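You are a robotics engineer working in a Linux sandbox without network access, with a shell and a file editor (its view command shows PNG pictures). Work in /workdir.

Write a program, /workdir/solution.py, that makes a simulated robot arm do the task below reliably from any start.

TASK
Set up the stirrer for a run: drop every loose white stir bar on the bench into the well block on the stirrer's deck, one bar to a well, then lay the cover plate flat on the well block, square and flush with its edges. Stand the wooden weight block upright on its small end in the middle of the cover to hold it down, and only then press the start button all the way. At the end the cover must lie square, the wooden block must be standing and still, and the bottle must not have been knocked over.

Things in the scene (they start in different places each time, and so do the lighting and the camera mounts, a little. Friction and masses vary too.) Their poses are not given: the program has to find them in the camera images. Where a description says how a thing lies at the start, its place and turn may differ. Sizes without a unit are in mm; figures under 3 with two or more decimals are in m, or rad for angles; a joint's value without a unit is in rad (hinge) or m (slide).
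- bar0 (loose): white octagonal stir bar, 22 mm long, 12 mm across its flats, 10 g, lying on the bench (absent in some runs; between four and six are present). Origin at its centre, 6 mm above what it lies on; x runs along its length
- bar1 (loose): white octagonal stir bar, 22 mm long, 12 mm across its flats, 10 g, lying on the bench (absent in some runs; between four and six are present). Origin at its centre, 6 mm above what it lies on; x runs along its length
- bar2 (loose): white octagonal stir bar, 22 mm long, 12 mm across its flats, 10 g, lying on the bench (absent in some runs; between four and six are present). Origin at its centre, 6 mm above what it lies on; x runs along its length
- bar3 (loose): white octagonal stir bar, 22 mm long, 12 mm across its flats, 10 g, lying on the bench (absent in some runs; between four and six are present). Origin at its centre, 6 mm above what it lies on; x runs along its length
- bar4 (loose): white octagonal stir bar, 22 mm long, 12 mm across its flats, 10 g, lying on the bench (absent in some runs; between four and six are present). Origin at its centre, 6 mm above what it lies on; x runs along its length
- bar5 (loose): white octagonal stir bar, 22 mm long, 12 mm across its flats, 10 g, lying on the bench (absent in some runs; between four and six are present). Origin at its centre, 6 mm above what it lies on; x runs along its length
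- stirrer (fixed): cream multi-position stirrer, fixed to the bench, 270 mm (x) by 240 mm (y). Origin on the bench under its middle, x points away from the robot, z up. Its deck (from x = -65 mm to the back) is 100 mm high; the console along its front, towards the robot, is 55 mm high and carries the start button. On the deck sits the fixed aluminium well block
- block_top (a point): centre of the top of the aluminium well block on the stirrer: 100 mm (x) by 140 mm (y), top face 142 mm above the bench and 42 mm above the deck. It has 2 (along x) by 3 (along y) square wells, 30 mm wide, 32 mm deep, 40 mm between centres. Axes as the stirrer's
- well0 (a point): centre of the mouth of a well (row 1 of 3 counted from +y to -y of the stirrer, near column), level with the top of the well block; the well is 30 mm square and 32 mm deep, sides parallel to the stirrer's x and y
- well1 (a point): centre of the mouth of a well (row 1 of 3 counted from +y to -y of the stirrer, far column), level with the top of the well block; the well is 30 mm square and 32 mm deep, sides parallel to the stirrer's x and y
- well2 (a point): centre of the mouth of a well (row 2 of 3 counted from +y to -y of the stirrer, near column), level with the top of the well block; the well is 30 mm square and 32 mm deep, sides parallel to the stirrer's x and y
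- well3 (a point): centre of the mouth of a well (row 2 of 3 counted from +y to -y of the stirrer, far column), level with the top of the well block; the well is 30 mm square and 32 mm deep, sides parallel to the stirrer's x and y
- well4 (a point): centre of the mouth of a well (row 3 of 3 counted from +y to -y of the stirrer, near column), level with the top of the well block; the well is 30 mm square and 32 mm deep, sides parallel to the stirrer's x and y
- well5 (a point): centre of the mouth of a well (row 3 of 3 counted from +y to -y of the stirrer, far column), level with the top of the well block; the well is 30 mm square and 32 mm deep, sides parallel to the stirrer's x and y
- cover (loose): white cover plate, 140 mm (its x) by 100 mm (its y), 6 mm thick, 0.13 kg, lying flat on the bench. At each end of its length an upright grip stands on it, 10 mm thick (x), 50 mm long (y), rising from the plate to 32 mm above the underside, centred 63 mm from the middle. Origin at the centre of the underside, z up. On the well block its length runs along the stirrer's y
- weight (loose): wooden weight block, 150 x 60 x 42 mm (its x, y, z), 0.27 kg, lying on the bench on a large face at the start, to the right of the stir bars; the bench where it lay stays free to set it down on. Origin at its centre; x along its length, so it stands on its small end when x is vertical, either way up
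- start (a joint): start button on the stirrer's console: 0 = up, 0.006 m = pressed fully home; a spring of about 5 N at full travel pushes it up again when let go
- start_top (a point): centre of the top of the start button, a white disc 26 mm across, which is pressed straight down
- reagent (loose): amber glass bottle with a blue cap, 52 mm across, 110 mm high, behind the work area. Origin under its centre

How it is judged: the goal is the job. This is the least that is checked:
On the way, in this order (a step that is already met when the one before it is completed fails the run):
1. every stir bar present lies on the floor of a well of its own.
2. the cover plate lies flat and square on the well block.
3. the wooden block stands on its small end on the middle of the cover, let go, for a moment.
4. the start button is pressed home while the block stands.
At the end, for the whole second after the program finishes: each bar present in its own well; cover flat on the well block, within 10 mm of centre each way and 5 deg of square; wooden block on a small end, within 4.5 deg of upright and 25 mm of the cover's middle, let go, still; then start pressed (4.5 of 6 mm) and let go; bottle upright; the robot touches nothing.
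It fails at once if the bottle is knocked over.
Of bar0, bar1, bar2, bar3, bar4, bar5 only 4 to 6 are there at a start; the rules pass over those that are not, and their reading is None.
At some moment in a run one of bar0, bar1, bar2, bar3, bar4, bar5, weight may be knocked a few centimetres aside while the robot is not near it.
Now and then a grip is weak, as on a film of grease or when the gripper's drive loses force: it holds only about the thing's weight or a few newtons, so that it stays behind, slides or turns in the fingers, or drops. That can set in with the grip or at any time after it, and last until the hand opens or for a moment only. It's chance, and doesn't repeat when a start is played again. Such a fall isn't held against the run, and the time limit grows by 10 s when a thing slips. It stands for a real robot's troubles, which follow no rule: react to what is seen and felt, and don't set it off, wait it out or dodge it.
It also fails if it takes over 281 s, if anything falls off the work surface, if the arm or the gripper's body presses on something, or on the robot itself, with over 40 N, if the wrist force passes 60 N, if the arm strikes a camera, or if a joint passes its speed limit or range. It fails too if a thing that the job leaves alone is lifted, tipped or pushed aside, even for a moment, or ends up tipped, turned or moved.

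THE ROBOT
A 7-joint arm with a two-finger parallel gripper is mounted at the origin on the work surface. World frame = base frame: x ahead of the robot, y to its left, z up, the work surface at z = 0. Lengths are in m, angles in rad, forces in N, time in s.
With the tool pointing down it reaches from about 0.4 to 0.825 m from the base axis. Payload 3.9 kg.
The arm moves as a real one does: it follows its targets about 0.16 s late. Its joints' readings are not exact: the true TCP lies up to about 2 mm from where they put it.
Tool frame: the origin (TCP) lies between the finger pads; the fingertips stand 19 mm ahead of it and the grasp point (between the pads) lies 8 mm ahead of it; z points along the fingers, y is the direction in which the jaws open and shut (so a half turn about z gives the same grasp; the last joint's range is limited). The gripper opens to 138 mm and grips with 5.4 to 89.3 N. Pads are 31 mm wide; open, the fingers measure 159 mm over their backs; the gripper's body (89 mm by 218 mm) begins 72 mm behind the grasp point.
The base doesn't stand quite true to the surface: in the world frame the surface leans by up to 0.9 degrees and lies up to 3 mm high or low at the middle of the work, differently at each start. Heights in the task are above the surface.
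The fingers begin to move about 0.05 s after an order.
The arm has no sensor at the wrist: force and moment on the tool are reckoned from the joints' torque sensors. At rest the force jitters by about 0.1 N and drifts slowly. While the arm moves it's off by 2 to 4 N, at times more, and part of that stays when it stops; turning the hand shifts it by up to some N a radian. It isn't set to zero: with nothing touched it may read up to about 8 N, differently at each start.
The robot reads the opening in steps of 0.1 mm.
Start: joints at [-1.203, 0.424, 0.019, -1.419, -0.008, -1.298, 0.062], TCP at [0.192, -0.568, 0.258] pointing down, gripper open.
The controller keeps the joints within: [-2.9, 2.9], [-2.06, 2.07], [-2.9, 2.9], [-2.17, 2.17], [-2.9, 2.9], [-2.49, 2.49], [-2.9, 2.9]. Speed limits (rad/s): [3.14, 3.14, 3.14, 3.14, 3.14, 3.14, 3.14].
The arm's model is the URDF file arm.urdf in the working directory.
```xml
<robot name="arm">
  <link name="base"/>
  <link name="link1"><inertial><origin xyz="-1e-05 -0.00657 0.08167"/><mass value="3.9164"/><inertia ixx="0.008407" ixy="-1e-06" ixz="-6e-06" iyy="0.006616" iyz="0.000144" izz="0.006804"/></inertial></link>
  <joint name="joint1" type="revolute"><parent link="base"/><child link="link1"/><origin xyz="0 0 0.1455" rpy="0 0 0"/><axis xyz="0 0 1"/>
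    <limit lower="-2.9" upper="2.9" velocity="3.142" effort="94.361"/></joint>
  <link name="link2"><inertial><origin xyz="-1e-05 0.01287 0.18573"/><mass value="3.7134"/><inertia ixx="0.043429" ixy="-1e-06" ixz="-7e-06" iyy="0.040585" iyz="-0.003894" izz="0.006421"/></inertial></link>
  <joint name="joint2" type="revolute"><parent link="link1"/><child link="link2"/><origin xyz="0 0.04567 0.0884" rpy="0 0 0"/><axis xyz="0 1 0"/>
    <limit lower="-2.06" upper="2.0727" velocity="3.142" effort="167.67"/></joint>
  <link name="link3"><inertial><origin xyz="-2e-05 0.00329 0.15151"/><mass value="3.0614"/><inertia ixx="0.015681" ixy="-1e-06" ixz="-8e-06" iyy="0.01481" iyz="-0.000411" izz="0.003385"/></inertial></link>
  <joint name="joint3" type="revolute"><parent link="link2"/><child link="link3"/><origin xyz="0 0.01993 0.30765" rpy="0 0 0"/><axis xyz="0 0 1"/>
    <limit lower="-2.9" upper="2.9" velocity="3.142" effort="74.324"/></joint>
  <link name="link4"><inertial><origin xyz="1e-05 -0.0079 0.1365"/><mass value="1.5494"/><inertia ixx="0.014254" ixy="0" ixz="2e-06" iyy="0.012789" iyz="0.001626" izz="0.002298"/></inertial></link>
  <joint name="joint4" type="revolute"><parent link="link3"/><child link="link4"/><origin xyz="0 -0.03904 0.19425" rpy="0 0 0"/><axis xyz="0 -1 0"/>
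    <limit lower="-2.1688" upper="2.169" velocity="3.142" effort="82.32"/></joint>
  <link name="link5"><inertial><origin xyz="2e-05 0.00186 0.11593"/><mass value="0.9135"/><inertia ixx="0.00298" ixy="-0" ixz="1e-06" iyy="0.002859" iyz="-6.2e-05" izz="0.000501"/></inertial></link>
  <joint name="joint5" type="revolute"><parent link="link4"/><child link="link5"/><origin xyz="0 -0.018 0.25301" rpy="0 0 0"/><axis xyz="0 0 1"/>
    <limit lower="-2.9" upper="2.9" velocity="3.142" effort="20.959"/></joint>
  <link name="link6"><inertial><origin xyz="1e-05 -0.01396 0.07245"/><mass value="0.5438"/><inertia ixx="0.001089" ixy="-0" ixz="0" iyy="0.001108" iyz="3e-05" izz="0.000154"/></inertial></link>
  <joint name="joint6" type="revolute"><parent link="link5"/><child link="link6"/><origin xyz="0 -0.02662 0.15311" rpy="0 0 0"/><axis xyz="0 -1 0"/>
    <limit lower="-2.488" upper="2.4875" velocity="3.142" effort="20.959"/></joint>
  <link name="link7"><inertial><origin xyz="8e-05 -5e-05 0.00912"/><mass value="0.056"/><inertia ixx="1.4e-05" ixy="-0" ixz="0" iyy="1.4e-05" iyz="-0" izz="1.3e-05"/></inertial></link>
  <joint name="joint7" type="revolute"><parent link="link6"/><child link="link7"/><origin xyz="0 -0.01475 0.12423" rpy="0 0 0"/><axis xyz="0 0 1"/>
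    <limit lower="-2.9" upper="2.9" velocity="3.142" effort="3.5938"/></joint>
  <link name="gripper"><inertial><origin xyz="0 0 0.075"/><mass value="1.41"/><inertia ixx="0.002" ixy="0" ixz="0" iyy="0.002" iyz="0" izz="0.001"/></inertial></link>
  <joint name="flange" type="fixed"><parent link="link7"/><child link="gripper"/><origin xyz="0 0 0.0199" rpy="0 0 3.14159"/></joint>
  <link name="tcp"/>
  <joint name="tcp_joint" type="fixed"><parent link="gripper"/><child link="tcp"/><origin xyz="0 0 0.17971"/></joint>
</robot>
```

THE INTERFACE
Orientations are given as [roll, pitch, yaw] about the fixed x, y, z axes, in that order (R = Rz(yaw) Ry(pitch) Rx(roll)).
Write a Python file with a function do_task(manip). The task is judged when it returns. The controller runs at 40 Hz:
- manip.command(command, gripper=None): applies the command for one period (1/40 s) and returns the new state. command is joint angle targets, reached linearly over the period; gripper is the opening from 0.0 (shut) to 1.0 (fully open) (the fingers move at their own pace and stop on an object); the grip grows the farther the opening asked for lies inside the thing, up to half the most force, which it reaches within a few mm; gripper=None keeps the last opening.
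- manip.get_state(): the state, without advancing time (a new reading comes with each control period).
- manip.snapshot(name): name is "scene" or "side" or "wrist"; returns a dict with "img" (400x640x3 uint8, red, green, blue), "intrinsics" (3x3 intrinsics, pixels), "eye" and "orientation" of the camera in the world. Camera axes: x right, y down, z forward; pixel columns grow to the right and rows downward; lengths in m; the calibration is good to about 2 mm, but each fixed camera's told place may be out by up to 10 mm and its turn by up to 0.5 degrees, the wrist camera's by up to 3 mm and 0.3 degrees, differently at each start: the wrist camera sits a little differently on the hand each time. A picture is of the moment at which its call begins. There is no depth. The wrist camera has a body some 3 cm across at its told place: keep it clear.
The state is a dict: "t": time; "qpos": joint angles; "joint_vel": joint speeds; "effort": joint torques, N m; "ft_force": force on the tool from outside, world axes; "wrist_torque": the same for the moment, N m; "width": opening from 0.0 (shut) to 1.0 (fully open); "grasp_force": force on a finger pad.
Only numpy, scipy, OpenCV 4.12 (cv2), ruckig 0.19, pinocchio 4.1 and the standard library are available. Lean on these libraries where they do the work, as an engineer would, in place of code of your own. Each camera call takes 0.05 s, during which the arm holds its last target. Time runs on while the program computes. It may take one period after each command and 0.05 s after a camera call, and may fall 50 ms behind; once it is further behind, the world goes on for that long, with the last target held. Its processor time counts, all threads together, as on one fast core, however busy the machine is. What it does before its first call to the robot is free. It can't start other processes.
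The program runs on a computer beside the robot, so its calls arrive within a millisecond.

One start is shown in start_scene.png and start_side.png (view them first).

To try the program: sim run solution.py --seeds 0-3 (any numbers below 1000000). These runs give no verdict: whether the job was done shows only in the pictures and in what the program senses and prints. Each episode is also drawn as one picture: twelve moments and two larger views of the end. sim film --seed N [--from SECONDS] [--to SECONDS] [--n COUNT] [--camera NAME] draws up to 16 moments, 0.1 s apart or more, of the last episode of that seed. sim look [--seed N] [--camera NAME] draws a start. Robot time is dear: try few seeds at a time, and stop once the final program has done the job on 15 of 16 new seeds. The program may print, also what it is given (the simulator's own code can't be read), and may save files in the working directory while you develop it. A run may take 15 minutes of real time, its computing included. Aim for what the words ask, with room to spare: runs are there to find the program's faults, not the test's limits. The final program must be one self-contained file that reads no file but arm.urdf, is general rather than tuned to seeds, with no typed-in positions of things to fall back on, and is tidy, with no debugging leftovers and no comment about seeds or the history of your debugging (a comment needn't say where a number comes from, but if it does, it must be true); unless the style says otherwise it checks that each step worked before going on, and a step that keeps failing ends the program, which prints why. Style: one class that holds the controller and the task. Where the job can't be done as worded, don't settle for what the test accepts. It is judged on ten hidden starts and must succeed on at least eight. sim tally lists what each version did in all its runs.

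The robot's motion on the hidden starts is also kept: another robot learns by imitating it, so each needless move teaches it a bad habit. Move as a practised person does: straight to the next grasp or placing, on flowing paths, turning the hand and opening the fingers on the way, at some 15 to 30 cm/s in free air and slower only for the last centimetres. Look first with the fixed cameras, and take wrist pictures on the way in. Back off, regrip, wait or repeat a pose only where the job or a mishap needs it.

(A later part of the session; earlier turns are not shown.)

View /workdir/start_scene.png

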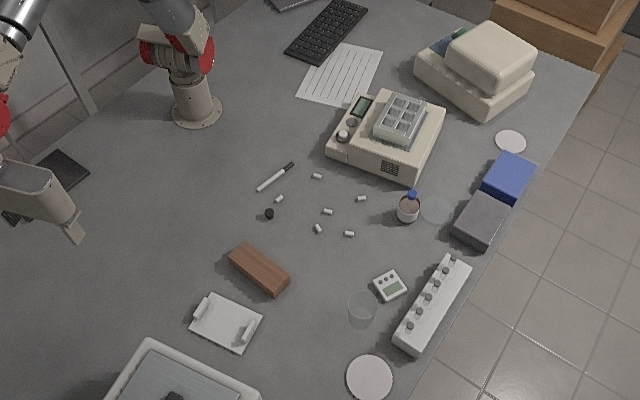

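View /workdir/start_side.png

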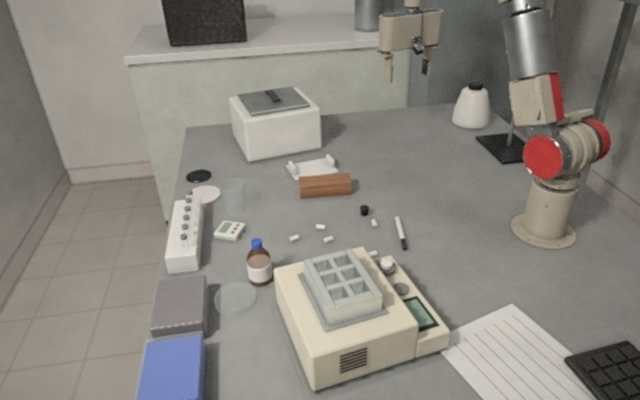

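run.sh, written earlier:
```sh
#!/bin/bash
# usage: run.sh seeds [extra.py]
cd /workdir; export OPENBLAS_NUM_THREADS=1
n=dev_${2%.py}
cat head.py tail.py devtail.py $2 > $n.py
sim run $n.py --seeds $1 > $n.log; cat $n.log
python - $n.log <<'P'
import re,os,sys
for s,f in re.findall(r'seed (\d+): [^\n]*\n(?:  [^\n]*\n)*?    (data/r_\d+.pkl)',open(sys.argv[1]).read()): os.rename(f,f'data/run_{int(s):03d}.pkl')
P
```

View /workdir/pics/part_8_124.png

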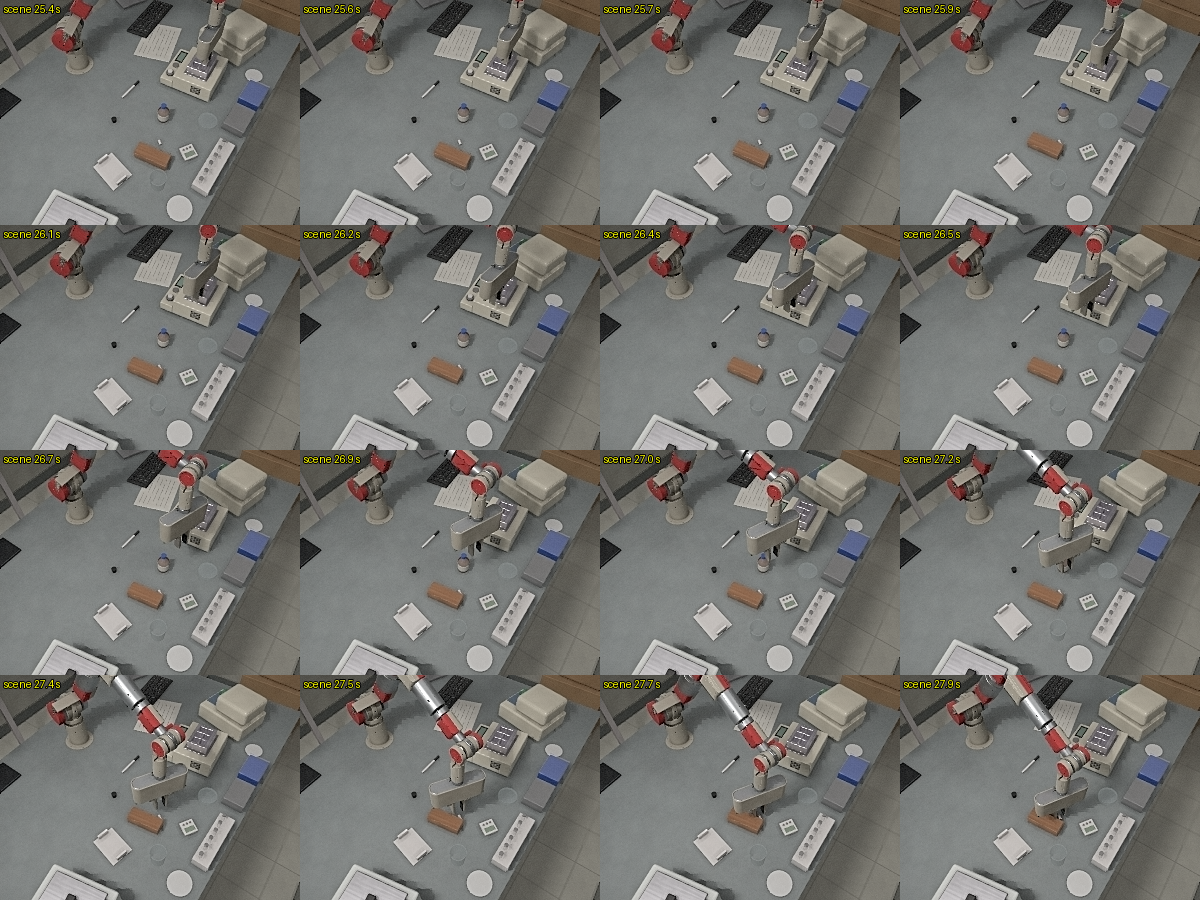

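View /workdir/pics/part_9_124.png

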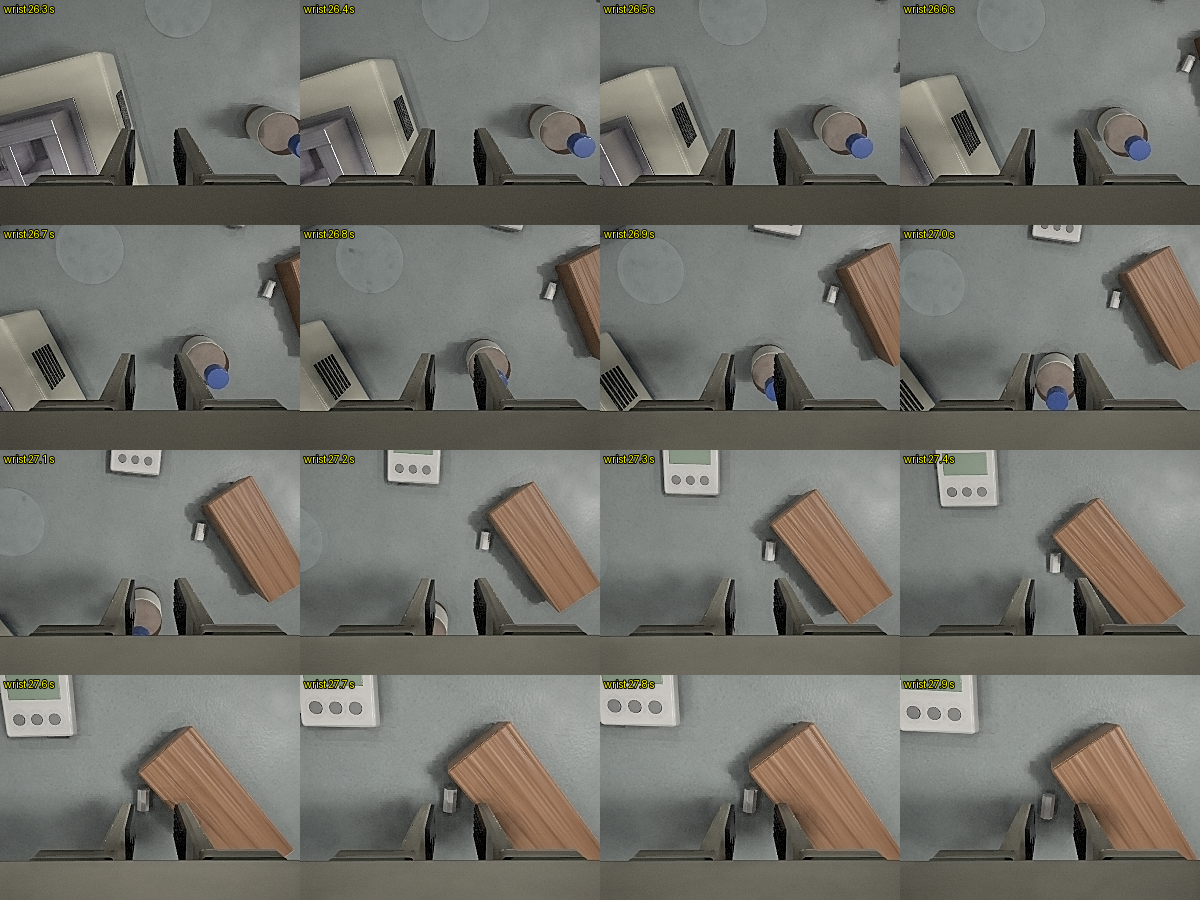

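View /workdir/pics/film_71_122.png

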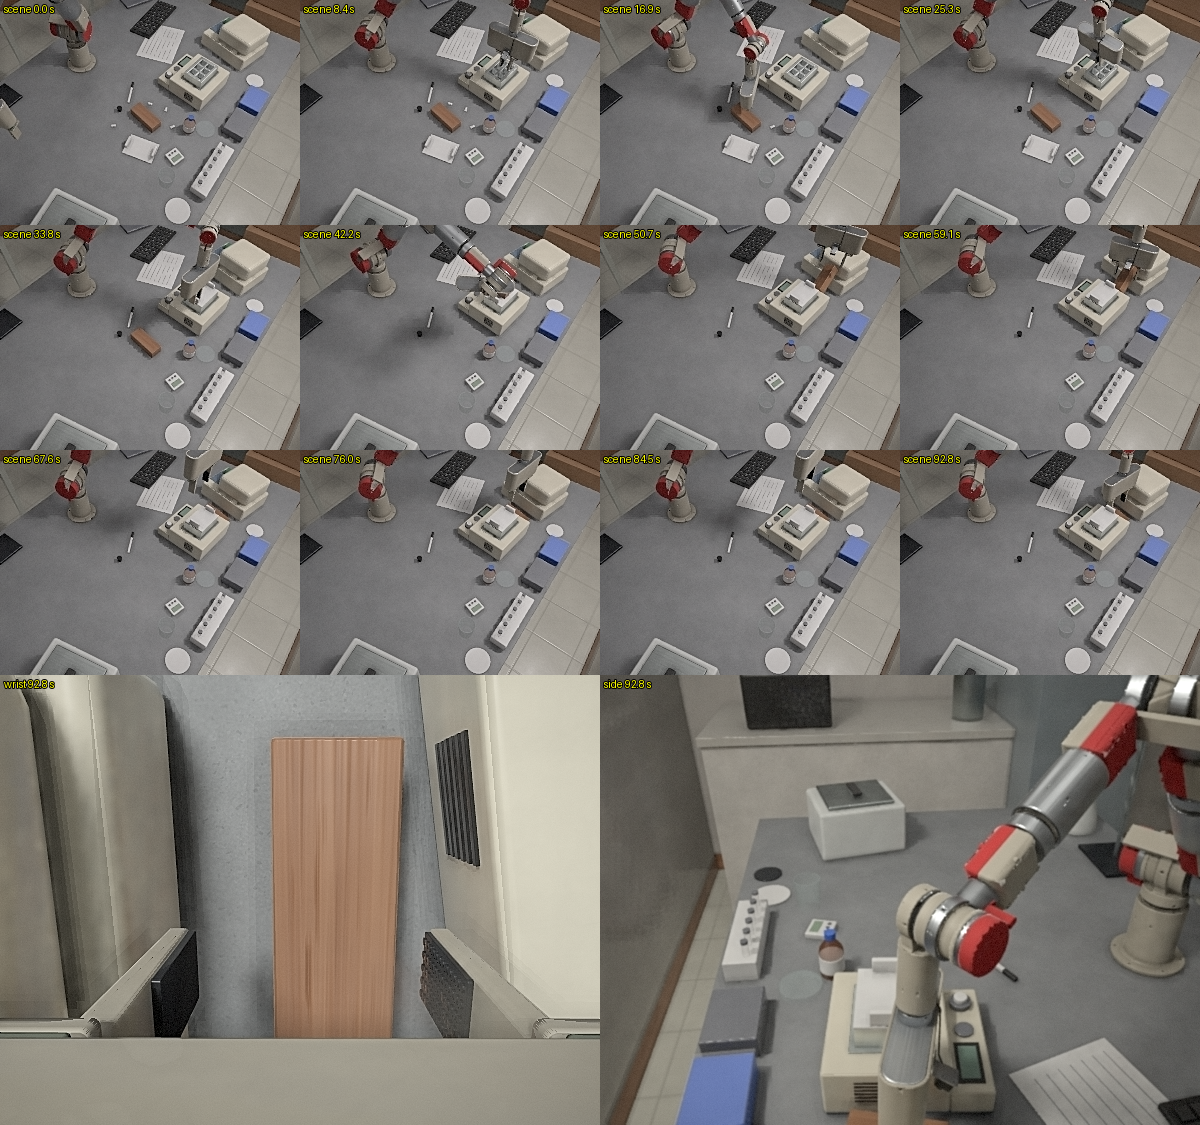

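```bash
cd /workdir && sim film --seed 122 --from 49 --to 64 --n 16 --camera wrist
```

```bash
cd /workdir && cat an.py devtail.py run.sh; ls data | head -80
```

```text
picture: /workdir/pics/part_10_122.png
```

```text
import sys,pickle
from solution import *
from kin import fk
np.set_printoptions(precision=1,suppress=True,linewidth=170)
def load(seed): return pickle.load(open(f'data/run_{int(seed):03d}.pkl','rb'))
def wv(s):
    v=make_view(s);T=fk(s['state']['qpos']);v.hand=T;w=s['state']['width']*STROKE
    if s['name']=='wrist':
        v.T[:3,3]-=T[:3,:3]@s['know']['mount_error'];v.free[305:]=0
        v=hide(v,[apply(T,x) for x in StirrerSetup.hand_shapes(None,w)],3)
    elif s['name']=='scene' and s['know']['scene_error'] is not None: v.T[:len(s['know']['scene_error']),3]-=s['know']['scene_error']
    return v
def desc(T): return f"{T[:3,3]*1000} {np.degrees(pin.rpy.matrixToRpy(T[:3,:3]))}"


_do = do_task
HOOK = None
def do_task(manip):
    import pickle, time, traceback, sys
    rec = dict(cmd=[], shots=[], notes=[])
    pool = np.ones((150, 400, 640, 3), np.uint8); pool += 1
    import resource; ru = lambda: resource.getrusage(0); clock = [time.process_time(), ru()]; slow = []
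    def lap(who):
        d = time.process_time() - clock[0]
        if d > 0.06: slow.append((round(manip.get_state()['t'], 1), who, round(d * 1000), round((ru().ru_stime - clock[1].ru_stime) * 1000), ru().ru_minflt - clock[1].ru_minflt))
    class M:
        def get_state(s): return manip.get_state()
        def command(s, q, g=None):
            lap(rec['shots'][-1]['who'])
            if HOOK: g = HOOK(job, g)
            st = manip.command(q, g); clock[:] = time.process_time(), ru(); rec['cmd'].append((q, g, st, job.path[0].copy())); return st
        def snapshot(s, n):
            st = manip.get_state(); d = manip.snapshot(n); clock[:] = time.process_time(), ru()
            f = sys._getframe(1); me = job
            know = {k: (np.array(v).copy() if v is not None else None) for k, v in vars(me).items() if k in ('block','cover','weight','bottle','bars','lean','mount_error','filled','scene_error','button')}
            pool[len(rec['shots'])] = d['img']
            rec['shots'].append(dict(d, img=pool[len(rec['shots'])], name=n, state=st, who=f.f_back.f_code.co_name if f.f_code.co_name=='look' else 'survey', know=know)); return d
    job = StirrerSetup(M())
    try:
        job.run()
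    except Exception:
        print(traceback.format_exc()[-900:])
    print('plane', job.plane.round(4), len(job.heights), 'filled', job.filled.sum(), [round(float(np.mean(x or 0)), 1) for x in job.sightings])
    weak = [(round(b[2]['t'],1), round(b[2]['width']*138), round(b[2]['grasp_force'])) for a, b in zip(rec['cmd'], rec['cmd'][3:]) if a[2]['grasp_force'] > 40 and 1 < b[2]['grasp_force'] < 36 and a[1] == b[1]]
    print('weak', [w for i, w in enumerate(weak) if i == 0 or w[0] > weak[i-1][0] + .3], 'slow', slow[1:])
    for n in ('wrist', 'side', 'scene'):
        rec['shots'].append(dict(manip.snapshot(n), name=n, state=manip.get_state(), who='end', know=rec['shots'][-1]['know']))
    f = f'data/r_{time.time_ns()}.pkl'; print(f)
    rec['shots'] = rec['shots'][:3] + rec['shots'][3:][-66:]
    pickle.dump(rec, open(f, 'wb'))
#!/bin/bash
# usage: run.sh seeds [extra.py]
cd /workdir; export OPENBLAS_NUM_THREADS=1
n=dev_${2%.py}
cat head.py tail.py devtail.py $2 > $n.py
sim run $n.py --seeds $1 > $n.log; cat $n.log
python - $n.log <<'P'
import re,os,sys
for s,f in re.findall(r'seed (\d+): [^\n]*\n(?:  [^\n]*\n)*?    (data/r_\d+.pkl)',open(sys.argv[1]).read()): os.rename(f,f'data/run_{int(s):03d}.pkl')
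P
R.pkl
old_002.pkl
old_003.pkl
p0_1799218347407605956.pkl
p1_1799218527802869727.pkl
p1_1799218527976007395.pkl
run_003.pkl
run_004.pkl
run_005.pkl
run_006.pkl
run_100.pkl
run_101.pkl
run_102.pkl
run_103.pkl
run_104.pkl
run_105.pkl
run_106.pkl
run_107.pkl
run_108.pkl
run_109.pkl
run_110.pkl
run_111.pkl
run_112.pkl
run_113.pkl
run_114.pkl
run_115.pkl
run_116.pkl
run_117.pkl
run_118.pkl
run_119.pkl
run_120.pkl
run_121.pkl
run_122.pkl
run_123.pkl
start_000.pkl
start_001.pkl
start_002.pkl
start_003.pkl
start_004.pkl
start_005.pkl
start_006.pkl
start_007.pkl
start_008.pkl
start_009.pkl
start_010.pkl
start_011.pkl
start_012.pkl
start_013.pkl
start_014.pkl
start_015.pkl
start_016.pkl
start_017.pkl
start_018.pkl
start_019.pkl
start_020.pkl
start_021.pkl
start_022.pkl
start_023.pkl
touch_002.pkl
touch_003.pkl
touch_004.pkl
trk.pkl
```

View /workdir/pics/part_10_122.png

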